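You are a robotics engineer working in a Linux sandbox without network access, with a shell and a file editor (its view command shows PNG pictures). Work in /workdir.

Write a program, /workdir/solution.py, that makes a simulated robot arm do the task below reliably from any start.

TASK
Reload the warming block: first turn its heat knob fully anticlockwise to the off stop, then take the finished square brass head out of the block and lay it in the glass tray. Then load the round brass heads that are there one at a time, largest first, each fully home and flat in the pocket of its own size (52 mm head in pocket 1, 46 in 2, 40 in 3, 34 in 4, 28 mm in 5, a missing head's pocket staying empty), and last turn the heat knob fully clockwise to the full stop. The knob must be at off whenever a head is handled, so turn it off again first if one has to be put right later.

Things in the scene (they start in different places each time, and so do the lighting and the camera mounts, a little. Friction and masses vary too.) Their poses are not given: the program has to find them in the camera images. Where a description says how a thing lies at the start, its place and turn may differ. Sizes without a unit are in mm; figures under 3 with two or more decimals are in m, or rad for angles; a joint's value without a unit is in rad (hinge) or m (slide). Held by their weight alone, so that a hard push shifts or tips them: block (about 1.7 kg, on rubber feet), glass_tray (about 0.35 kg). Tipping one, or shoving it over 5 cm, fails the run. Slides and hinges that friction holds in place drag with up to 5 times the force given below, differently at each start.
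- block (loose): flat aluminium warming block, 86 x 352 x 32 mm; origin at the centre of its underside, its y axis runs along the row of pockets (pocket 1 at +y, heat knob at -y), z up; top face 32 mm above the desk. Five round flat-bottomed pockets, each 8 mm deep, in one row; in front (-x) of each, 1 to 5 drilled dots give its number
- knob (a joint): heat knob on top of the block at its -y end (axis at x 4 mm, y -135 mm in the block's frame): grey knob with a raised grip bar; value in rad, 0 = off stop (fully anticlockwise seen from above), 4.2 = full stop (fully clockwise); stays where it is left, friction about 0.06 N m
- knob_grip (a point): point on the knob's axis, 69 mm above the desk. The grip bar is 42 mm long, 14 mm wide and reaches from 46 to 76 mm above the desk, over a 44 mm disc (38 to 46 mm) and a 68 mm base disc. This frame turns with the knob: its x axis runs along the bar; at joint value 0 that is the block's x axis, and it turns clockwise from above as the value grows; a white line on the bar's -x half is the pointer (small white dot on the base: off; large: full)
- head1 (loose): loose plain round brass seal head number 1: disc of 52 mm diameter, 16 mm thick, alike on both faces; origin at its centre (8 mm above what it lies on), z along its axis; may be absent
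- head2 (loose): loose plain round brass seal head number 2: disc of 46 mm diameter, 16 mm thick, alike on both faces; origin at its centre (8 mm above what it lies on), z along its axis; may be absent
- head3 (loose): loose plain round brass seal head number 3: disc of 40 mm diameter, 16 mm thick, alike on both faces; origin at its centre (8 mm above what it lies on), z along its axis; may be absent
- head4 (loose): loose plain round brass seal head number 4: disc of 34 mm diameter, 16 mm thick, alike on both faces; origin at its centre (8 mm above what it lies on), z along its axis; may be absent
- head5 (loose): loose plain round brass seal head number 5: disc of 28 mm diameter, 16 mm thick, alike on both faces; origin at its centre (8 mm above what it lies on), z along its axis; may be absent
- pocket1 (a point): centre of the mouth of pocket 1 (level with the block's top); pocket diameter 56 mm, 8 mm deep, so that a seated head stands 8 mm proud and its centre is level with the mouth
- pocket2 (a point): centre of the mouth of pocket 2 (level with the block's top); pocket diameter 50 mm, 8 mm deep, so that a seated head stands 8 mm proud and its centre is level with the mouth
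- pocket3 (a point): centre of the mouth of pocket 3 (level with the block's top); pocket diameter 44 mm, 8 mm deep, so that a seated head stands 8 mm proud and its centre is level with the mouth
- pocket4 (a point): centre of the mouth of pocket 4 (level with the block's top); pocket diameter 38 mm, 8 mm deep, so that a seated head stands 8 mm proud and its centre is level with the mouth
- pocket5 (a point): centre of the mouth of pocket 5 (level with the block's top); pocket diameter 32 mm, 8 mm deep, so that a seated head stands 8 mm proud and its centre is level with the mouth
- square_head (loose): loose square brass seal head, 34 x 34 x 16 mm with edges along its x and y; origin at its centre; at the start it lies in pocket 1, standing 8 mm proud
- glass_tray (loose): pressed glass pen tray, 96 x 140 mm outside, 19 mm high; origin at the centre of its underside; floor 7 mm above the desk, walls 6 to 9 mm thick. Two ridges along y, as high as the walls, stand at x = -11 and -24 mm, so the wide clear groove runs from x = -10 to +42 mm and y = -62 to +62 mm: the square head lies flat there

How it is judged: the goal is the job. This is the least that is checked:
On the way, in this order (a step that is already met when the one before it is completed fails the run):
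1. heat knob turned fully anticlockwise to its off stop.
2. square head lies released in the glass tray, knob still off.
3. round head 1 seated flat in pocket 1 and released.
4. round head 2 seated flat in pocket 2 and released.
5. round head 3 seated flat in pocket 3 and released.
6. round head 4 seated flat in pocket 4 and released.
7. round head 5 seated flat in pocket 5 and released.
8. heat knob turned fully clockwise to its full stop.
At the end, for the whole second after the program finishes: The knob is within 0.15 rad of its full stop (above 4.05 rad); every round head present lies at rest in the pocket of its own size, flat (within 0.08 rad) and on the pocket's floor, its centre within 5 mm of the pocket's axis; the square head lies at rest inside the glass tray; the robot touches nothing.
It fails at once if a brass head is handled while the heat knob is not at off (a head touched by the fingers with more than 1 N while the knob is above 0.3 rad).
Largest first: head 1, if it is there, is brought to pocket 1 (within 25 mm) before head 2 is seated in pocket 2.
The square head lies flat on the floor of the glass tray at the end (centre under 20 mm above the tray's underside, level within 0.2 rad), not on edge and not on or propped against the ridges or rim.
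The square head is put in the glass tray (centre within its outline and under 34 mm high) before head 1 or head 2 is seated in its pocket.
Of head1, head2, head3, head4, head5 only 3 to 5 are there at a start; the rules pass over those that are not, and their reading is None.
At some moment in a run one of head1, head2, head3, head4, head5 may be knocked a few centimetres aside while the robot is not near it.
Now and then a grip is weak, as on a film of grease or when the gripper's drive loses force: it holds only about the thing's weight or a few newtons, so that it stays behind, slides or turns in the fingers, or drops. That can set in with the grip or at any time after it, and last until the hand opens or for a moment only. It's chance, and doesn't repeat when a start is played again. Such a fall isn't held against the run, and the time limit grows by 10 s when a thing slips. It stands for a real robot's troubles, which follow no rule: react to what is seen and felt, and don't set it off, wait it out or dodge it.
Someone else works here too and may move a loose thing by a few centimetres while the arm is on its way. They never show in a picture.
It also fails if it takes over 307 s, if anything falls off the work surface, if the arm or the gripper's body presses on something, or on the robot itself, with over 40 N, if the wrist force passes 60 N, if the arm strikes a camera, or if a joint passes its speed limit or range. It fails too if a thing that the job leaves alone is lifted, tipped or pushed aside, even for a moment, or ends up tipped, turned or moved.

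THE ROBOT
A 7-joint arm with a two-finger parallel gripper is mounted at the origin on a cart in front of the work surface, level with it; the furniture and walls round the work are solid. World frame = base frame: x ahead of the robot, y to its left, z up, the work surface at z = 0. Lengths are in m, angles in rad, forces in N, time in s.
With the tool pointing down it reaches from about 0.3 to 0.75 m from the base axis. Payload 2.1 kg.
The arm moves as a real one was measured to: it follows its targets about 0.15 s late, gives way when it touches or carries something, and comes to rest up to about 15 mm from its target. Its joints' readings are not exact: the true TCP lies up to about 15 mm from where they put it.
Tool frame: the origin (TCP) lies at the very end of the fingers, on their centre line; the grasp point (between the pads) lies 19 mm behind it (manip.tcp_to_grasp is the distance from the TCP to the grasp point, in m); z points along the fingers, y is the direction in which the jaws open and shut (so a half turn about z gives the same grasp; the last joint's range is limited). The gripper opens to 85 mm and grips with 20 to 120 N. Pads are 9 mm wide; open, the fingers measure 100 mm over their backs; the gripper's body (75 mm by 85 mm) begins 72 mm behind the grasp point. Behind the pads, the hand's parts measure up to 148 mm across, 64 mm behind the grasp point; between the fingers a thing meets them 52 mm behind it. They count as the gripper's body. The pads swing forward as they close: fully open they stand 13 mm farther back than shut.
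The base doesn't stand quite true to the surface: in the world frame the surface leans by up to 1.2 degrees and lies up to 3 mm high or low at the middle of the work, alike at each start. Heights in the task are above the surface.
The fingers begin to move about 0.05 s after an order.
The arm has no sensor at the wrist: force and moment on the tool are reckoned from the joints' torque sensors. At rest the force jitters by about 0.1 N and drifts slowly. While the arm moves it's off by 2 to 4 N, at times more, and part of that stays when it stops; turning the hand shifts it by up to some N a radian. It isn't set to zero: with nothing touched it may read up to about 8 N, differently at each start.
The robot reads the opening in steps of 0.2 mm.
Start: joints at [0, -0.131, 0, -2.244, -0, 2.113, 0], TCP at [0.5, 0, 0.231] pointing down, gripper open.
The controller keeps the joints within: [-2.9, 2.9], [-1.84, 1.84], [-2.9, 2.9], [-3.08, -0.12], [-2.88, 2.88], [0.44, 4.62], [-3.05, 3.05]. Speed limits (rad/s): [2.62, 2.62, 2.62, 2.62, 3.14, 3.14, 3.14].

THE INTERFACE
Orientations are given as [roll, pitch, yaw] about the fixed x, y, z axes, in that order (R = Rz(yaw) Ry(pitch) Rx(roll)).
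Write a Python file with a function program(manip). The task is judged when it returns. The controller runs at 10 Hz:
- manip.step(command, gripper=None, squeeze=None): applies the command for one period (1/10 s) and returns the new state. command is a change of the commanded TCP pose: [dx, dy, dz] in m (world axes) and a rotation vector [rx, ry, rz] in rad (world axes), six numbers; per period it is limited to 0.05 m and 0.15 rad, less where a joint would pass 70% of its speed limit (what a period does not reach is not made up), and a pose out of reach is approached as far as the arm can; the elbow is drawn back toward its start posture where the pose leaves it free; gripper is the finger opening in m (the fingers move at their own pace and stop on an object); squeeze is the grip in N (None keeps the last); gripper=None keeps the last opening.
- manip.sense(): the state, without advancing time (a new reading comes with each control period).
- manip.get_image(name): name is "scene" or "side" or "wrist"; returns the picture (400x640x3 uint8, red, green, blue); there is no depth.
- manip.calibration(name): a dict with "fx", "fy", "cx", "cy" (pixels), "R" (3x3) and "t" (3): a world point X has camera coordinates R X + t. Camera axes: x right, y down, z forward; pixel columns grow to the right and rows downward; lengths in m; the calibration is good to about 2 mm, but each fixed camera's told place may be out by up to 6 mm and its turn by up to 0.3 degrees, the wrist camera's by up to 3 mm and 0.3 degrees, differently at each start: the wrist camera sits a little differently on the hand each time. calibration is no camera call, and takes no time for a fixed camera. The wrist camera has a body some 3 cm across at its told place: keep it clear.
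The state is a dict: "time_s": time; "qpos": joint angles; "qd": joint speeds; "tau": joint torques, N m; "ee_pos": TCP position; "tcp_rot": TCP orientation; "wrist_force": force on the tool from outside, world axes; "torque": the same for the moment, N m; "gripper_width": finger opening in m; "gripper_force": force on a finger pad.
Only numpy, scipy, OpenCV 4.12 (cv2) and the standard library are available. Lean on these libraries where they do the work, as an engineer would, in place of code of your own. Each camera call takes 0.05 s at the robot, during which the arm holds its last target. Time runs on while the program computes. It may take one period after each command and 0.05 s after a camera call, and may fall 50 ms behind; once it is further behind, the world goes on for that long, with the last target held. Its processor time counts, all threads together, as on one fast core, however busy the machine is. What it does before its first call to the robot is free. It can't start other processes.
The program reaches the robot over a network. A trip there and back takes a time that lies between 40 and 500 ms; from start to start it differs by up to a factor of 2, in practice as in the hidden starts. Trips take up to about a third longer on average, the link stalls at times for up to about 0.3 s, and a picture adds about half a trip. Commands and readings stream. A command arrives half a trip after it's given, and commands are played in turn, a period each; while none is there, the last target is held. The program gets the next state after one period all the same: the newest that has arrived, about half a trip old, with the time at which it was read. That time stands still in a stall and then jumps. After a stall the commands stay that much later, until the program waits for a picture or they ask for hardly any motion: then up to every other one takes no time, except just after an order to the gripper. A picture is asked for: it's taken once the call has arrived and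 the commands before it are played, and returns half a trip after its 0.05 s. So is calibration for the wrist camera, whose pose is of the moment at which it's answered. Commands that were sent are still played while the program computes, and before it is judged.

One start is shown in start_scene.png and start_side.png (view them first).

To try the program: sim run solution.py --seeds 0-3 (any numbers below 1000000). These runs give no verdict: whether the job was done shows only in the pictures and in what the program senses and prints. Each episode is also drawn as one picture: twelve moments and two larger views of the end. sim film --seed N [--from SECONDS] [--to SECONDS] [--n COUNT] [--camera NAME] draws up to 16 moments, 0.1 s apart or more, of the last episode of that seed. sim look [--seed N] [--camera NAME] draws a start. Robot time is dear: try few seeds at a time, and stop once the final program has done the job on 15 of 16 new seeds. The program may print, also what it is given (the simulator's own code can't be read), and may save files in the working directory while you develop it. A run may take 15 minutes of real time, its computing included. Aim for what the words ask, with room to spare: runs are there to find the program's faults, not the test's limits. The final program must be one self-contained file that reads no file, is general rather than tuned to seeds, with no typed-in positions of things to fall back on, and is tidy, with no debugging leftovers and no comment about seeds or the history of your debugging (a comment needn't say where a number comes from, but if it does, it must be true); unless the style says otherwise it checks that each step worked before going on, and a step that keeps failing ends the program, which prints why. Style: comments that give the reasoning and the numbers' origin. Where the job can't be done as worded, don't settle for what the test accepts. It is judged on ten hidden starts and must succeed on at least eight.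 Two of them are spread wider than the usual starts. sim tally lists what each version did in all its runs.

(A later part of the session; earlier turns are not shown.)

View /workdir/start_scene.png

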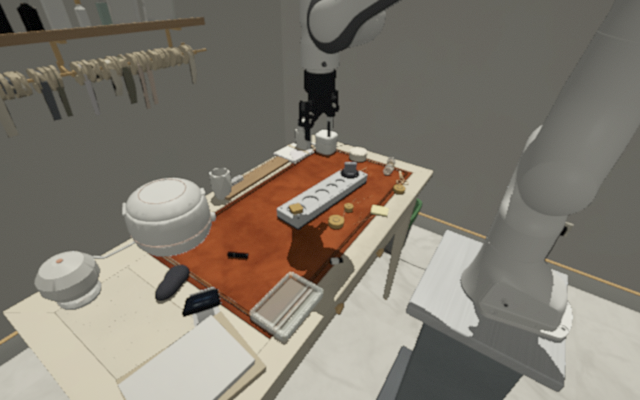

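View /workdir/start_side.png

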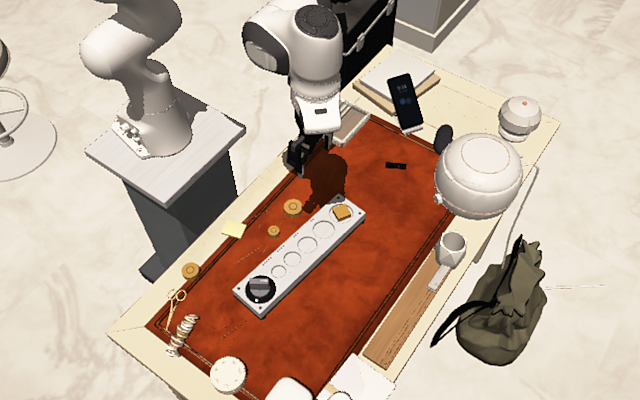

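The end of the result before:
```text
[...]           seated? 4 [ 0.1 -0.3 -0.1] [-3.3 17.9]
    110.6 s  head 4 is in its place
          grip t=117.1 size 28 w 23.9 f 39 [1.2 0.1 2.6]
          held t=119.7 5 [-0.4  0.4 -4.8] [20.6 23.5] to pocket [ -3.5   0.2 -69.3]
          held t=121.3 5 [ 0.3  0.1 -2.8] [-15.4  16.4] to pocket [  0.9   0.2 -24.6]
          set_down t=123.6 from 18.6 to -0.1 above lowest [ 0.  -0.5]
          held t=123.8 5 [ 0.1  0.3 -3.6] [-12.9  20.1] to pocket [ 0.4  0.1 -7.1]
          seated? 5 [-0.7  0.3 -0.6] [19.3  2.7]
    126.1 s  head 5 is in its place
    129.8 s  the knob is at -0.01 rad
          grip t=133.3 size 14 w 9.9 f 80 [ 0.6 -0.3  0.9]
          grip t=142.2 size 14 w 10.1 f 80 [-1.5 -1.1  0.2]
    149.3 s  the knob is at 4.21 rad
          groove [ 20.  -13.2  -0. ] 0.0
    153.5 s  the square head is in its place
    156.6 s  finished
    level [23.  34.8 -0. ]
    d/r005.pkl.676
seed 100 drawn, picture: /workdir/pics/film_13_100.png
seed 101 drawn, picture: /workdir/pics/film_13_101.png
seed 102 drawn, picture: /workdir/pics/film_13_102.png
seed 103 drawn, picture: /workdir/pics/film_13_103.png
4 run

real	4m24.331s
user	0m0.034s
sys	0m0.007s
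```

```bash
cd /workdir && cat solution.py
```

```bash
cd /workdir && cat devtail.py ed.py vw.py tk.py; ls d; sim tally
```

```text
"""Reload the warming block: knob off, square head to the tray, round heads in, knob to full.

The arm's readings are out by up to 15 mm while a head has only 2 mm of room in its pocket, so
everything is measured with the wrist camera, from close by and just before it is needed: hand and
camera share the arm's error, and it drops out. The same habit copes with things that get moved.
Every step is checked in a fresh picture, and the next step is chosen from what is seen.

Units are m, rad, N and s. Sizes are from the task sheet unless a comment says otherwise.
"""
from collections import Counter, deque
from dataclasses import dataclass

import cv2
import numpy as np
from scipy import ndimage
from scipy.optimize import least_squares
from scipy.spatial import cKDTree
from scipy.spatial.transform import Rotation
from scipy.stats import theilslopes

cv2.setNumThreads(1)  # processor time of all threads is charged, so threads gain nothing

# ---------------------------------------------------------------------------------- the things

HEAD_DIAMETER = {1: 0.052, 2: 0.046, 3: 0.040, 4: 0.034, 5: 0.028}
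SQUARE = 0                 # the square head's key, beside the round heads' numbers
SQUARE_SIDE = 0.034
HEAD_THICKNESS = 0.016
EDGE_INSET = 0.00035       # how far inside its size a top face is traced, measured on seated heads
RING_RATIO = 0.42          # engraved ring's diameter over the head's, measured in wrist pictures

BLOCK_HALF = np.array([0.043, 0.176])
BLOCK_HEIGHT = 0.032
POCKET_DEPTH = 0.008
# The layout of the block's top was measured in wrist pictures, scaled to its 86 x 352 mm outline.
POCKET_X = -0.001
POCKET_Y = {1: 0.137, 2: 0.075, 3: 0.019, 4: -0.031, 5: -0.075}
DOTS = [(-0.037, y + 0.006 * (i - (n - 1) / 2)) for n, y in POCKET_Y.items() for i in range(n)]
SCREWS = [(x, y) for x in (-0.034, 0.034) for y in (-0.165, 0.165)]
MARKS = np.array([(x, y, 0.0) for x, y in DOTS + SCREWS])
IS_SCREW = np.arange(len(MARKS)) >= len(DOTS)

KNOB_TOP = np.array([0.004, -0.135, 0.076 - BLOCK_HEIGHT])  # from the centre of the block's top
KNOB_FULL = 4.2
BAR_WIDTH = 0.014

TRAY_HALF = np.array([0.048, 0.070])
TRAY_HEIGHT = 0.019
TRAY_FLOOR = 0.007
GROOVE_X = (-0.010, 0.042)
GROOVE_HALF_LENGTH = 0.062
TRAY_SCORE = 3.2           # find_tray gave the tray over 4.5 in pictures, other things under 3

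MAX_OPENING = 0.085
FLEX = 7e-5                # the opening reads this much less per N of grip (measured: 5e-5 to 9e-5)
FINGERTIP = np.array([-0.0045, 0.0433, -0.0128])  # an open fingertip's inner corner, tool frame
UP = np.array([0.0, 0.0, 1.0])


class Failure(Exception):
    """A step has failed so often, or so badly, that going on makes no sense."""


def wrap(angle, period=2 * np.pi):
    """The angle brought into +-period/2."""
    return (angle + period / 2) % period - period / 2


def heading(angle):
    """Level unit vector(s) at the given yaw."""
    return np.stack([np.cos(angle), np.sin(angle), np.zeros_like(angle)], -1)


def tip_setback(opening):
    """How far the fingertips stand behind the TCP at an opening.

    The pads swing on an arc; radius and offset reproduce, within 0.5 mm, the 1.4, 4.8 and
    12.6 mm found by touching the desk at openings of 40, 60 and 85 mm.
    """
    radius, offset = 0.057, 0.006
    return np.sqrt(radius**2 - offset**2) - np.sqrt(radius**2 - (opening / 2 - offset) ** 2)


@dataclass
class Pose:
    """Place of a thing: the centre of its top face, its turn, and its tilt about world x and y."""
    top: np.ndarray
    yaw: float = 0.0
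    tilt: tuple = (0.0, 0.0)

    @property
    def axes(self):
        return (Rotation.from_rotvec([*self.tilt, 0.0]) * Rotation.from_euler("z", self.yaw)).as_matrix()

    @property
    def lean(self):
        return float(np.hypot(*self.tilt))

    def to_world(self, local):
        return np.asarray(local) @ self.axes.T + self.top

    def to_local(self, world):
        return (np.asarray(world) - self.top) @ self.axes


def pocket_mouth(block, number):
    return block.to_world([POCKET_X, POCKET_Y[number], 0.0])


def over_block(block, point, margin=0.0):
    return bool(np.all(np.abs(block.to_local(point)[:2]) < BLOCK_HALF + margin))


# -------------------------------------------------------------------------------------- vision

class View:
    """One picture, with the pose of the camera that took it."""

    def __init__(self, image, lens, centre, axes):
        self.image, self.centre, self.axes = image, centre, axes
        self.focal = np.array([lens["fx"], lens["fy"]])
        self.principal = np.array([lens["cx"], lens["cy"]])
        self.rgb = image.astype(np.float32)

    def pixels(self, points):
        local = (np.asarray(points) - self.centre) @ self.axes
        return local[..., :2] / local[..., 2:] * self.focal + self.principal

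    def rays(self, pixels):
        plane = (np.asarray(pixels) - self.principal) / self.focal
        return np.concatenate([plane, np.ones_like(plane[..., :1])], -1) @ self.axes.T

    def at_height(self, pixels, z):
        """World points where the pixels' rays meet the level plane z."""
        rays = self.rays(pixels)
        return self.centre + rays * (z - self.centre[2]) / rays[..., 2:]

    def scale(self, z):
        """Pixels per metre on the level plane z, near the middle of the picture."""
        return self.focal[0] / (self.centre[2] - z)

    def sample(self, points, layer=None):
        """Colours (or values of another layer) at a 2-D array of world points; 0 off the picture."""
        uv = self.pixels(points).astype(np.float32)
        return cv2.remap(self.rgb if layer is None else layer, uv[..., 0], uv[..., 1], cv2.INTER_LINEAR)

    def shows(self, point, margin=5):
        """Whether the point is in the part of the picture that the hand never hides."""
        u, v = self.pixels(point)
        return margin < u < self.image.shape[1] - margin and margin < v < 0.6 * self.image.shape[0]

    def brass(self):
        """Mask of brass, with the heads' engraved rings filled in.

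        Channel ratios survive the hard shadows. In the pictures brass has green/red over 0.6
        (the leather pad: about 0.35) and blue/green under 0.5 (desk, block and glass: over 0.7).
        """
        red, green, blue = cv2.split(cv2.GaussianBlur(self.rgb, (0, 0), 0.7))
        mask = (green > 0.55 * red) & (green < 1.15 * red) & (blue < 0.6 * green) & (green > 32)
        mask = cv2.morphologyEx(mask.astype(np.uint8), cv2.MORPH_OPEN, disc(3))
        outlines, _ = cv2.findContours(mask, cv2.RETR_EXTERNAL, cv2.CHAIN_APPROX_SIMPLE)
        return cv2.drawContours(mask, outlines, -1, 1, cv2.FILLED)


def disc(size):
    size = int(size) | 1
    return cv2.getStructuringElement(cv2.MORPH_ELLIPSE, (size, size))


def grid(centre, half_x, half_y, step, yaw=0.0):
    """Level raster of world points round a centre; rows run along its x, columns along its y."""
    x = np.arange(-round(half_x / step), round(half_x / step) + 1) * step
    y = np.arange(-round(half_y / step), round(half_y / step) + 1) * step
    return centre + x[:, None, None] * heading(yaw) + y[None, :, None] * heading(yaw + np.pi / 2)


def peak_offset(before, at, after):
    """Where the parabola through three samples peaks, in samples from the middle one."""
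    return np.clip(0.5 * (before - after) / np.minimum(before - 2 * at + after, -1e-9), -0.5, 0.5)


def row_peaks(rows):
    """Sub-sample place and height of the maximum of each row."""
    index = rows[:, 1:-1].argmax(1) + 1
    before, at, after = (rows[np.arange(len(rows)), index + k] for k in (-1, 0, 1))
    return index + peak_offset(before, at, after), at


def first_edges(colours):
    """Sub-sample place of the first clear colour edge in each row.

    Going out from a head's top face, the foot of its side may follow with a stronger edge.
    """
    change = np.linalg.norm(ndimage.gaussian_filter1d(colours, 1.5, axis=1, order=1, mode="nearest"), axis=2)
    clear = (change == ndimage.maximum_filter1d(change, 5, axis=1)) & (change > 0.3 * change.max(1)[:, None])
    first = clear[:, 1:-1].argmax(1) + 1
    return row_peaks(change * (np.abs(np.arange(change.shape[1]) - first[:, None]) <= 1))[0]


def dark_spots(view, z, diameter):
    """Pixels of round dark spots of about this diameter on a grey surface at height z."""
    size = diameter * view.scale(z)
    sigma = max(0.33 * size, 0.9)
    shade = cv2.GaussianBlur(np.log(view.rgb[..., 1] + 10), (0, 0), sigma)
    # The Hessian's determinant answers to spots but not to edges or lines.
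    xx, yy = cv2.Sobel(shade, -1, 2, 0, ksize=1), cv2.Sobel(shade, -1, 0, 2, ksize=1)
    xy = cv2.Sobel(shade, -1, 1, 1, ksize=3) / 4
    blob = np.sqrt(np.maximum(xx * yy - xy**2, 0)) * (xx > 0) * sigma**2
    reach = 0.5 * size + max(0.45 * size, 1.7)
    inner = np.zeros(blob.shape, bool)
    edge = int(reach) + 2
    inner[edge:-edge, edge:-edge] = True
    v, u = np.nonzero((blob > 0.025) & (blob == cv2.dilate(blob, disc(5))) & inner)
    # A true mark has brighter, grey metal nearly all round it.
    around = heading(np.linspace(0, 2 * np.pi, 12, endpoint=False)) * reach
    ring = view.rgb[np.rint(v[:, None] + around[:, 1]).astype(int), np.rint(u[:, None] + around[:, 0]).astype(int)]
    brighter = (ring[..., 1] > 1.15 * view.rgb[v, u, 1][:, None]).sum(1)
    grey = ((ring[..., 2] > 0.68 * ring[..., 0]) & (ring[..., 1] > 45)).sum(1)
    keep = np.flatnonzero((brighter >= 10) & (grey >= 11))
    keep = keep[np.argsort(-blob[v, u][keep])[:60]]
    u, v = u[keep], v[keep]
    return np.stack([u + peak_offset(blob[v, u - 1], blob[v, u], blob[v, u + 1]),
                     v + peak_offset(blob[v - 1, u], blob[v, u], blob[v + 1, u])], -1)


def find_block(view, z, known=None, tilt_doubt=0.01):
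    """Pose of the block from its number dots and corner screws, or None.

    z is the rough height of its top. With a known earlier pose, a part of the block is enough.
    """
    dots, screws = dark_spots(view, z, 0.0026), dark_spots(view, z, 0.0065)
    spots = np.vstack([dots, screws])
    if len(dots) < 2:
        return None
    # Points of the plane as complex numbers: a turn with scaling is then one multiplication.
    seen = view.at_height(spots, z)[:, :2] @ [1, 1j]
    model = MARKS[:, :2] @ [1, 1j]
    same_kind = IS_SCREW[:, None] == (np.arange(len(spots)) >= len(dots))
    # Each pair of spots, taken for each pair of dots equally far apart, proposes a pose.
    i, j = np.triu_indices(min(len(dots), 30), 1)
    a, b = np.nonzero(np.abs(model[:len(DOTS), None] - model[:len(DOTS)]) > 0.04)
    turn = (seen[i] - seen[j])[:, None] / (model[a] - model[b])
    shift = seen[i][:, None] - turn * model[a]
    fits = np.abs(np.abs(turn) - 1) < 0.07
    if known is not None:  # it is moved by a few centimetres at most
        fits &= np.abs(shift - known.top[:2] @ [1, 1j]) < 0.09
        fits &= np.abs(wrap(np.angle(turn) - known.yaw)) < 0.6
    turn, shift = turn[fits][:5000], shift[fits][:5000]
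    if known is not None:  # for views with few marks: the known pose, shifted onto any one spot
        unturned = np.exp(1j * known.yaw)
        shifts = (seen - unturned * model[:, None])[same_kind]
        shifts = shifts[np.abs(shifts - known.top[:2] @ [1, 1j]) < 0.005]
        turn, shift = np.r_[turn, np.full(len(shifts), unturned)], np.r_[shift, shifts]
    if not len(turn):
        return None
    placed = turn[:, None] * model + shift[:, None]
    gaps = np.empty(placed.shape)
    for kind, found in ((~IS_SCREW, seen[:len(dots)]), (IS_SCREW, seen[len(dots):])):
        tree = cKDTree(np.c_[found.real, found.imag])
        gaps[:, kind] = tree.query(np.stack([placed[:, kind].real, placed[:, kind].imag], -1))[0]
    tolerance = np.where(IS_SCREW, 0.004, 0.0013)  # screws lie off the line of dots that set the pose
    # Two neighbouring groups of dots also fit one pocket further on, but that would put dots
    # where the picture is bright, so those count against a pose.
    bright = view.sample(np.stack([placed.real, placed.imag, np.full(placed.shape, z)], -1)).max(-1) > 100
    score = np.where(gaps < tolerance, 1 - 0.5 * (gaps / tolerance) ** 2, -0.5 * bright).sum(1)
    best = score.argmax()
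    hit = gaps[best] < tolerance
    stayed = known is not None and np.abs(placed[best] - known.to_world(MARKS)[:, :2] @ [1, 1j])[hit].max(initial=0) < 0.005
    needed = 13 if known is None else 4 if stayed else 7
    if hit.sum() < needed or np.ptp(MARKS[hit, 1]) < 0.04:
        return None
    match = np.where(same_kind, np.abs(placed[best][:, None] - seen), np.inf).argmin(1)

    def misfit(p):  # marks are good to about 0.25 pixel; the desk is level within tilt_doubt
        error = view.pixels(Pose(p[:3], p[3], p[4:]).to_world(MARKS[hit])) - spots[match[hit]]
        return np.r_[error.ravel() / 0.25, p[4:] / tilt_doubt]

    guess = np.array([shift[best].real, shift[best].imag, z])
    guess = view.centre + (guess - view.centre) / abs(turn[best])
    p = least_squares(misfit, [*guess, np.angle(turn[best]), 0, 0], loss="soft_l1", x_scale="jac", max_nfev=15).x
    return Pose(p[:3], p[3], tuple(p[4:]))


def knob_angle(view, block):
    """The knob's value, from the white pointer line on its bar, or None."""
    axis = block.to_world(KNOB_TOP)
    # In the pictures the line is 2 mm wide and runs from 3 to 18 mm out from the axis.
    along = np.linspace(0.0045, 0.0165, 17)
    across = np.arange(-12, 13) * 0.0005

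    def strip(yaw):  # log brightness across the strip, and 2 mm to its left and right
        points = axis + along[:, None, None] * heading(yaw) + across[:, None] * heading(yaw + np.pi / 2)
        shade = np.log(view.sample(points)[..., 1] + 30)
        return shade[:, 4:-4], shade[:, :-8], shade[:, 8:]

    def clarity(yaw):  # for each offset; specks of light spoil some of the rows, so take a quantile
        shade, left, right = strip(yaw)
        return np.percentile(shade - np.maximum(left, right), 35, axis=0)

    pointer = max(np.arange(0, 2 * np.pi, 0.07), key=lambda yaw: clarity(yaw).max())
    if clarity(pointer).max() < 0.12:
        return None
    # The line's own slope gives the angle, whatever the error in the axis's place.
    shade, left, right = strip(pointer)
    k = np.clip(clarity(pointer).argmax(), 4, shade.shape[1] - 5)
    ground = np.maximum(left[:, k], right[:, k])
    clean = (np.abs(left[:, k] - right[:, k]) < 0.15) & (shade[:, k] > ground + 0.1)
    if clean.sum() < 7:
        return None
    weight = np.maximum(shade[clean, k - 4:k + 5] - (shade[clean, k] + ground[clean])[:, None] / 2, 0)
    pointer += theilslopes(weight @ across[k:k + 9] / weight.sum(1), along[clean])[0]
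    return KNOB_FULL / 2 + wrap(block.yaw + np.pi - pointer - KNOB_FULL / 2)


def brass_blobs(view, mask):
    """Pixel and pixel radius of each thick patch of brass; touching heads give one each."""
    depth = cv2.GaussianBlur(cv2.distanceTransform(mask, cv2.DIST_L2, 5), (0, 0), 1.5)
    least = 0.008 * view.scale(0.0)  # well under the smallest head's 14 mm
< truncated lines 319-960 >
...the other way round
                tray.yaw += np.pi
            moved = np.linalg.norm((tray.top - self.tray.top)[:2])
            self.tray = tray
            if moved < 0.025:
                return view
        raise Failure("the glass tray cannot be made out")

    # ---- judging

    def is_seated(self, number, pose):
        """From a close view. A head caught on the rim leans by 0.15 rad or more and is 4 mm high."""
        x, y, z = self.block.to_local(pose.top) - [POCKET_X, POCKET_Y[number], POCKET_DEPTH]
        return np.hypot(x, y) < 0.0035 and z < 0.003 and pose.lean < 0.11

    def is_in_groove(self, pose):
        """Whether the square head is wholly between ridge and rim, give or take 2 mm of error."""
        x, y, _ = self.tray.to_local(pose.top)
        turn = pose.yaw - self.tray.yaw
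        half = SQUARE_SIDE / 2 * (abs(np.cos(turn)) + abs(np.sin(turn))) - 0.002
        return GROOVE_X[0] + half < x < GROOVE_X[1] - half and abs(y) < GROOVE_HALF_LENGTH - half

    def check_square(self):
        pose = self.note_heads(self.look_at_tray(), square=True).get(SQUARE)
        self.mark(SQUARE, pose is not None and self.is_in_groove(pose))

    def check_pockets(self):
        """One look at the whole block: a head that was seated may have been knocked out since."""
        seen = find_heads(self.look_at_block([0.02, 0.01, 0.0], 0.2), self.top_height)
        for number in self.done - {SQUARE}:
            pose = seen.get(number)
            # From this far only a gross error shows; a head in doubt gets a close look later.
            offset = pose and pose.top - pocket_mouth(self.block, number) - UP * POCKET_DEPTH
            if pose is None or np.hypot(*offset[:2]) > 0.004 or pose.lean > 0.15:
                self.done.discard(number)
                self.heads[number] = pose or self.heads[number]
                self.confirm_seated(number)

    def confirm_seated(self, number):
        _, pose = self.locate(number, self.block.yaw)
        self.mark(number, self.is_seated(number, pose))

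    def mark(self, number, in_place):
        if in_place:
            self.done.add(number)
        else:
            self.done.discard(number)
        self.say(f"{name(number)} is {'in' if in_place else 'not in'} its place")

    # ---- the knob

    def set_knob(self, target):
        """Turn the knob against one of its stops, and see by the pointer that it is there."""
        for turns in range(5):
            angle = knob_angle(self.look_at_block(KNOB_TOP + [0.01, 0.02, 0], 0.115), self.block)
            if angle is None:
                angle = knob_angle(self.look_at_block(KNOB_TOP + [0.04, 0.0, 0], 0.15), self.block)
            if angle is None:
                continue
            self.say(f"the knob is at {angle:.2f} rad")
            if abs(angle - target) < 0.06:  # readings of the pointer scatter by about 0.02 rad
                return
            if turns < 4:
                self.turn_knob(angle, target)
        raise Failure(f"the knob cannot be brought to {target} rad")

    def turn_knob(self, angle, target):
        """Grip the bar and turn it to the stop, in two strokes if the wrist hasn't the range."""
        arm = self.arm
        axis = self.block.to_world(KNOB_TOP)
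        grip = axis - UP * 0.021   # fingertips 9 mm above the disc under the bar
        opening = 0.066            # 11 mm clear of the bar's corners: the hand can spin round it
        arm.open(opening)
        first = True
        while True:
            to_go = angle - target  # for the hand: the knob's value grows clockwise
            beyond = np.sign(to_go) * 0.1
            starts = self.reachable_yaws(axis, self.block.yaw - angle + np.pi * np.arange(-2, 4))
            for stroke in to_go * np.array([1.0, 0.6, 0.5, 0.4]):
                usable = [yaw for yaw in starts if self.reachable_yaws(axis, [yaw + stroke + beyond])]
                if usable:
                    break
            start = min(usable or starts, key=lambda yaw: abs(yaw - arm.yaw))
            if first:
                arm.move(axis + UP * 0.012, start)
                arm.settle(0.002)
                landed = arm.lower(grip)
            else:
                arm.move(grip, start)
                arm.settle(0.0015)
            gripped = landed and arm.grip(BAR_WIDTH, KNOB_SQUEEZE)
            turned = gripped and self.twist(start + stroke, to_stop=stroke == to_go)
            arm.release(opening)
            if stroke == to_go or not turned:
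                break
            angle, first = angle - stroke, False
        arm.open(MAX_OPENING)

    def twist(self, yaw, to_stop):
        """Turn the gripped knob; False if it jams or forces the fingers open on the way.

        The trim stays off so that the arm yields to the knob's axis and doesn't shift the block.
        """
        arm = self.arm
        sense = np.sign(yaw - arm.yaw)

        def resistance():
            return -sense * arm.state["torque"][2]

        free, drag = resistance(), deque(maxlen=4)
        poses = list(arm.path(arm.goal, yaw, 0.3))
        for pose in poses + poses[-1:]:
            arm.tick(*pose, yielding=True)
            drag.append(resistance())
            if drag[-1] > free + 1.4 or arm.width > BAR_WIDTH + 0.008:
                return False
        # Wrist and pads twist, so the knob trails the command by about 0.15 rad. Creep on until
        # the stop pushes back, well short of the 2 N m or so that would spin the block.
        while to_stop and sense * (arm.yaw - yaw) < 0.3 and resistance() < np.mean(drag) + 0.4:
            arm.tick(arm.goal, arm.yaw + sense * 0.02, yielding=True)
        return True

    # ---- the heads

    def pick(self, number):
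        """Take a head by its upper half. False if that failed or turned out to be needless."""
        arm, size = self.arm, size_of(number)
        wanted = wrap(self.tray.yaw, np.pi) if number == SQUARE else self.block.yaw + PLACING_YAW[number]
        arm.open(MAX_OPENING)
        view, head = self.locate(number, self.block.yaw if number == SQUARE else wanted)
        if number != SQUARE and self.is_seated(number, head):
            self.mark(number, True)
            return False
        if number == SQUARE:
            yaws = wanted + wrap(head.yaw - wanted + np.array([0, np.pi / 2]), np.pi)
        else:
            yaws = wanted + np.linspace(-np.pi / 2, np.pi / 2, 25)
        yaw = clearest_yaw(view, head, size, self.reachable_yaws(head.top, yaws), wanted)
        opening = size + 0.014  # 7 mm a side: room for error, yet narrow beside neighbours
        arm.open(opening)
        # A last look from just above: the head may have been moved, and errors shrink with distance.
        if abs(yaw - arm.yaw) > 0.2 or np.linalg.norm((head.top - arm.goal)[:2]) > 0.015:
            arm.move(np.r_[head.top[:2], arm.goal[2]], yaw)
        arm.move(head.top + UP * (0.015 - tip_setback(opening)), yaw, speed=0.12)
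        closer = self.note_heads(self.look(0.002)[0], number == SQUARE).get(number)
        if closer is None or np.linalg.norm((closer.top - head.top)[:2]) > 0.01:
            return False
        head = closer
        tips = head.top[2] - GRIP_DEPTH
        if over_block(self.block, head.top) and head.top[2] < self.block.top[2] + 0.0135:
            tips = self.block.top[2] + 0.0015  # sunk in a pocket: take all that stands proud
        elif number == SQUARE:
            tips -= 0.003                      # its height is less sure, and the tray has room
        if number == SQUARE:
            yaw += wrap(head.yaw - yaw, np.pi / 2)
        if np.linalg.norm((head.top - arm.goal)[:2]) > 0.002 or abs(yaw - arm.yaw) > 0.02:
            arm.move(np.r_[head.top[:2], arm.goal[2]], yaw)
            arm.settle(0.0015)
        if not arm.lower(np.r_[head.top[:2], tips - tip_setback(size)]):
            if arm.position[2] + tip_setback(opening) > head.top[2] - 0.004:
                self.say(f"the fingers landed on something at {name(number)}")
                return False
            arm.move(arm.goal + UP * (tip_setback(opening) - tip_setback(size) + 0.001))  # room to close
            arm.settle(0.001, 8)
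        if not arm.grip(size, HEAD_SQUEEZE):
            self.say(f"the fingers closed to {arm.width * 1000:.0f} mm on {name(number)}")
            arm.release(opening)
            return False
        arm.holding = arm.width
        return True

    def carry_height(self, goal):
        """Carry low, so that a head that slips doesn't fall far, unless the knob is in the way."""
        line = np.linspace(self.arm.goal, goal, 30) - self.block.to_world(KNOB_TOP)
        return self.desk + (0.10 if np.linalg.norm(line[:, :2], axis=1).min() < 0.095 else 0.068)

    def look_at_held(self, number, tolerance):
        """(pose of the held head, pose of the block) from one picture; either may be None."""
        view, block = self.look(tolerance)
        tcp = self.arm.position
        return find_heads(view, lambda _: tcp[2] + GRIP_DEPTH + 0.002, only_near=tcp).get(number), block

    def seat(self, number):
        """Put the held head into its pocket, steering by head and block in the same picture."""
        arm = self.arm
        origin = (arm.goal, arm.yaw)
        mouth = pocket_mouth(self.block, number)
        height = self.carry_height(mouth)
        arm.travel(np.r_[mouth[:2], height], self.block.yaw + PLACING_YAW[number], height)
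        tolerance, unseen = 0.004, 0
        for _ in range(8):
            held, block = self.look_at_held(number, tolerance)
            if held is None or held.lean > 0.3:
                unseen += 1
                if unseen == 2:
                    break
                continue
            if block is None:  # too little of it in view: it must have been moved
                height = min(height + 0.05, self.desk + 0.2)
                arm.rise_to(height)
                continue
            mouth = pocket_mouth(block, number)
            # If the head leans in the fingers, it is its lower half that has to pass the rim.
            shift = (mouth - held.to_world([0, 0, -0.7 * HEAD_THICKNESS]))[:2]
            gap = held.top[2] - HEAD_THICKNESS - mouth[2]
            entry = np.r_[arm.position[:2] + shift, arm.position[2] - gap]  # TCP as the head enters
            hover = 0.010 + held.lean * size_of(number) / 2
            if np.hypot(*shift) > 0.008 or gap < 0.002:
                arm.travel(np.r_[entry[:2], height], block.yaw + PLACING_YAW[number], height)
            elif np.hypot(*shift) > 0.002 or gap > hover + 0.006:  # less is made up on the way in
                # Only downwards from here: every reversal of the joints throws the hand aside.
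                arm.exact_height = False
                arm.move(np.r_[entry[:2], arm.goal[2] - max(gap - hover, 0.0015)], speed=0.06)
                tolerance = 0.0012
            elif self.insert(number, entry):
                arm.release(size_of(number) + 0.010)
                self.heads[number] = Pose(mouth + UP * POCKET_DEPTH)
                arm.rise_to(self.desk + 0.10)
                arm.open(MAX_OPENING)
                pose = self.note_heads(self.look()[0]).get(number)
                self.mark(number, pose is not None and self.is_seated(number, pose))
                return
        self.say(f"{name(number)} cannot be lined up in this grip")
        self.put_back(number, *origin)

    def insert(self, number, entry):
        """Lower the lined-up head into the pocket; if it won't go in, lift it clear again."""
        arm = self.arm
        floor = entry[2] - POCKET_DEPTH - 0.002
        arm.set_down(entry[:2], floor, aim_until=entry[2] + 0.001)
        for _ in range(2):
            if arm.position[2] > entry[2] - 0.003:
                self.say(f"{name(number)} met the rim")
                arm.move(entry + UP * 0.028, speed=0.12)
                return False
            held, _ = self.look_at_held(number, None)
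            if held is None or held.lean < 0.08:
                break
            # One side has caught on the rim and the head has swivelled: draw that side off it.
            self.say(f"{name(number)} leans on the rim")
            downhill = held.axes[:2, 2] / np.linalg.norm(held.axes[:2, 2])
            arm.move(np.r_[arm.position[:2] + 0.003 * downhill, arm.position[2] + 0.002])
            arm.settle(0.0015, 10)
            arm.set_down(arm.goal[:2], floor)
        return True

    def put_back(self, number, place, yaw):
        """Lay the held head down where it came from, to take a fresh grip."""
        arm = self.arm
        arm.travel(place + UP * 0.025, yaw, self.carry_height(place))
        arm.settle(0.002)
        arm.set_down(place[:2], place[2] - 0.003)
        arm.release(size_of(number) + 0.014)

    def lay_in_tray(self):
        """Lay the held square head in the wide groove, the jaws along the groove."""
        arm = self.arm
        self.look_at_tray()
        # 15 mm towards the end nearer the middle of the desk, away from what stands round its edge.
        spot = min((self.tray.to_world([np.mean(GROOVE_X), y, 0]) for y in (-0.015, 0.015)), key=lambda p: abs(p[1]))
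        resting = self.desk + TRAY_FLOOR + HEAD_THICKNESS - GRIP_DEPTH
        arm.move(np.r_[spot[:2], resting + 0.045], wrap(self.tray.yaw, np.pi))
        arm.move(np.r_[spot[:2], resting + 0.022])
        arm.settle(0.0015)
        arm.set_down(spot[:2], resting - 0.015)
        arm.release(SQUARE_SIDE + 0.014)
        self.heads[SQUARE] = Pose(np.r_[spot[:2], resting + GRIP_DEPTH])
        self.check_square()

    def load(self):
        """Work off what is out of place: the square head first, then the largest round one."""
        while waiting := sorted(set(self.heads) - self.done):
            number = waiting[0]
            self.tries[number] += 1
            if self.tries[number] > TRIES:
                raise Failure(f"{name(number)} is still not in its place after {TRIES} tries")
            try:
                if self.pick(number):
                    self.lay_in_tray() if number == SQUARE else self.seat(number)
            except Dropped:
                self.say(f"{name(number)} slipped out of the fingers")
                self.heads[number] = Pose(self.arm.position)
                self.arm.move(np.r_[self.arm.position[:2], max(self.arm.goal[2], self.desk + 0.10)])
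            if self.done == set(self.heads):
                self.check_pockets()

    def run(self):
        self.survey()
        for _ in range(3):
            self.set_knob(0.0)
            self.load()
            self.set_knob(KNOB_FULL)
            self.check_square()
            self.check_pockets()
            if self.done == set(self.heads):
                self.say("finished")
                return
        raise Failure("the heads do not stay in their places")


def program(manip):
    job = Job(manip)
    try:
        job.run()
    except Failure as reason:
        job.say(f"stopped: {reason}")
```

```text


# ---- dev harness
import pickle as _pk, os as _os
np.set_printoptions(precision=1,suppress=True,linewidth=170)
_prog=program; _L={'views':[],'ticks':[],'said':[]}
_v=Arm.view
def _view(self,*a):
    v=_v(self,*a); _L['views'].append((self.state['time_s'],v.image,v.centre,v.axes,a[1],(self.level*a[2]).as_matrix(),self.width)); _L['lens']=self.lens; return v
Arm.view=_view
_t=Arm.tick
def _tick(self,*a,**k):
    try: _t(self,*a,**k)
    finally: _L['ticks'].append((self.goal,self.yaw,self.trim.copy(),self.state))
Arm.tick=_tick
_c=Arm.calibrate_camera
def _cal(self,im):
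    p=self.camera_place;r=_c(self,im);print('cam',r,(self.camera_place-p)*1e3);_L['job'].a=1;return r
Arm.calibrate_camera=_cal
_s=Job.is_seated
def _seated(self,n,p):
    d=self.block.to_local(p.top)-[POCKET_X,POCKET_Y[n],POCKET_DEPTH]
    if np.hypot(*d[:2])<.02: print('      seated?',n,d*1e3,np.array(p.tilt)*1e3)
    return _s(self,n,p)
Job.is_seated=_seated
_sd=Arm.set_down
def _setdown(self,xy,lowest,**k):
    z=self.position[2];_sd(self,xy,lowest,**k);print('      set_down t=%.1f from %.1f to %.1f above lowest'%(self.state['time_s'],(z-lowest)*1e3,(self.position[2]-lowest)*1e3),(self.position[:2]-xy)*1e3)
Arm.set_down=_setdown
_fh=find_heads
def find_heads(view,eh,square=False,only_near=None):
    r=_fh(view,eh,square,only_near)
    if only_near is not None:
        j=_L['job'];R=_L['views'][-1][5]
        for n,h in r.items(): print('      held t=%.1f'%j.arm.state['time_s'],n,(h.top-j.arm.position)@R*1e3,np.array(h.tilt)*1e3,'to pocket',(pocket_mouth(j.block,n)-h.top)*1e3)
    return r
_g=Job.is_in_groove
def _gr(self,p): print('      groove',self.tray.to_local(p.top)*1e3,round(wrap(p.yaw-self.tray.yaw,np.pi/2),2));return _g(self,p)
Job.is_in_groove=_gr
_i=Job.__init__
def _init(self,m): _i(self,m);_L['job']=self
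Job.__init__=_init
def program(manip):
    try: _prog(manip)
    finally:
        j=_L.pop('job');print('level',j.arm.level.as_rotvec()*1e3)
        fn='d/r%03d.pkl'%len([f for f in _os.listdir('d') if f[0]=='r'])+'.%d'%(_L['views'][0][1].sum()%1000);print(fn);_pk.dump(_L,open(fn,'wb'))
_gp=Arm.grip
def _grip(self,size,sq):
    r=_gp(self,size,sq);print('      grip t=%.1f size %.0f w %.1f f %.0f'%(self.state['time_s'],size*1e3,self.width*1e3,self.state['gripper_force']),(self.position-self.goal)*1e3);return r
Arm.grip=_grip
class Ed:
    def __init__(s): s.t=open('/workdir/solution.py').read()
    def r(s,a,b,n=1):
        assert s.t.count(a)>=1 and (n==0 or s.t.count(a)==n),(a,s.t.count(a)); s.t=s.t.replace(a,b)
    def span(s,a,b,new):
        assert s.t.count(a)==1,(a,s.t.count(a))
        i=s.t.index(a);j=s.t.index(b,i);s.t=s.t[:i]+new+s.t[j:]
    def w(s):
        open('/workdir/solution.py','w').write(s.t);open('/workdir/dev.py','w').write(s.t+open('/workdir/devtail.py').read())
import pickle,sys,glob
from solution import *
from mont import mont
np.set_printoptions(precision=1,suppress=True,linewidth=200)
def load(n):
    L=pickle.load(open(glob.glob('d/r%03d*'%n)[0],'rb'));V=[]
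    for t,im,c,ax,p,R,w in L['views']:
        v=View(im,L['lens'],c,ax);v.t,v.p,v.R,v.w=t,p,R,w;V.append(v)
    return L,V
if __name__=='__main__':
    L,V=load(int(sys.argv[1]));o=[]
    for v in V:
        if float(sys.argv[2])<=v.t<=float(sys.argv[3]): o.append(cv2.putText(v.image.copy(),'%.1f'%v.t,(5,390),0,.8,(0,255,255),2))
    mont(o[:15],'m.png')
import pickle,sys,glob,numpy as np
np.set_printoptions(precision=1,suppress=True,linewidth=200)
L=pickle.load(open(glob.glob('d/r%03d*'%int(sys.argv[1]))[0],'rb'))
for g,y,tr,s in L['ticks']:
    if float(sys.argv[2])<s['time_s']<float(sys.argv[3]): print('%.1f'%s['time_s'],g*1e3,(s['ee_pos']-g)*1e3,'%.2f %.2f'%(y,s['tcp_rot'][2]),tr*1e3,s['wrist_force'],'%.2f w%.1f qd%.2f'%(s['torque'][2],s['gripper_width']*1e3,abs(s['qd']).max()))
P.npy
P2.npy
P3.npy
P4.npy
ex1_0.pkl
ex2.pkl
ex3.pkl
ex4.pkl
ex5.pkl
r000.pkl.709
r001.pkl.468
r002.pkl.489
r003.pkl.863
r004.pkl.278
r005.pkl.676
r006.pkl.101
r007.pkl.287
version 1, ex1.py: 1 runs, on seeds 1; peak wrist force 2 N, highest fall 0 mm
version 2, ex2.py: 1 runs, on seeds 1; peak wrist force 18 N, highest fall 0 mm
version 3, ex3.py: 1 runs, on seeds 6; peak wrist force 3 N, highest fall 0 mm
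version 4, dev.py: 1 runs, on seeds 1; peak wrist force 8 N, highest fall 0 mm
version 5, dev.py: 1 runs, on seeds 1; peak wrist force 10 N, highest fall 0 mm
version 6, dev.py: 1 runs, on seeds 1; peak wrist force 15 N, highest fall 1 mm
version 7, ex4.py: 1 runs, on seeds 6; peak wrist force 2 N, highest fall 0 mm
version 8, ex5.py: 1 runs, on seeds 6; peak wrist force 2 N, highest fall 0 mm
version 9, dev.py: 1 runs, on seeds 6; peak wrist force 15 N, highest fall 0 mm
version 10, dev.py: 4 runs, on seeds 100-103; peak wrist force 11 N, highest fall 0 mm
The program as it stands hasn't run.
```

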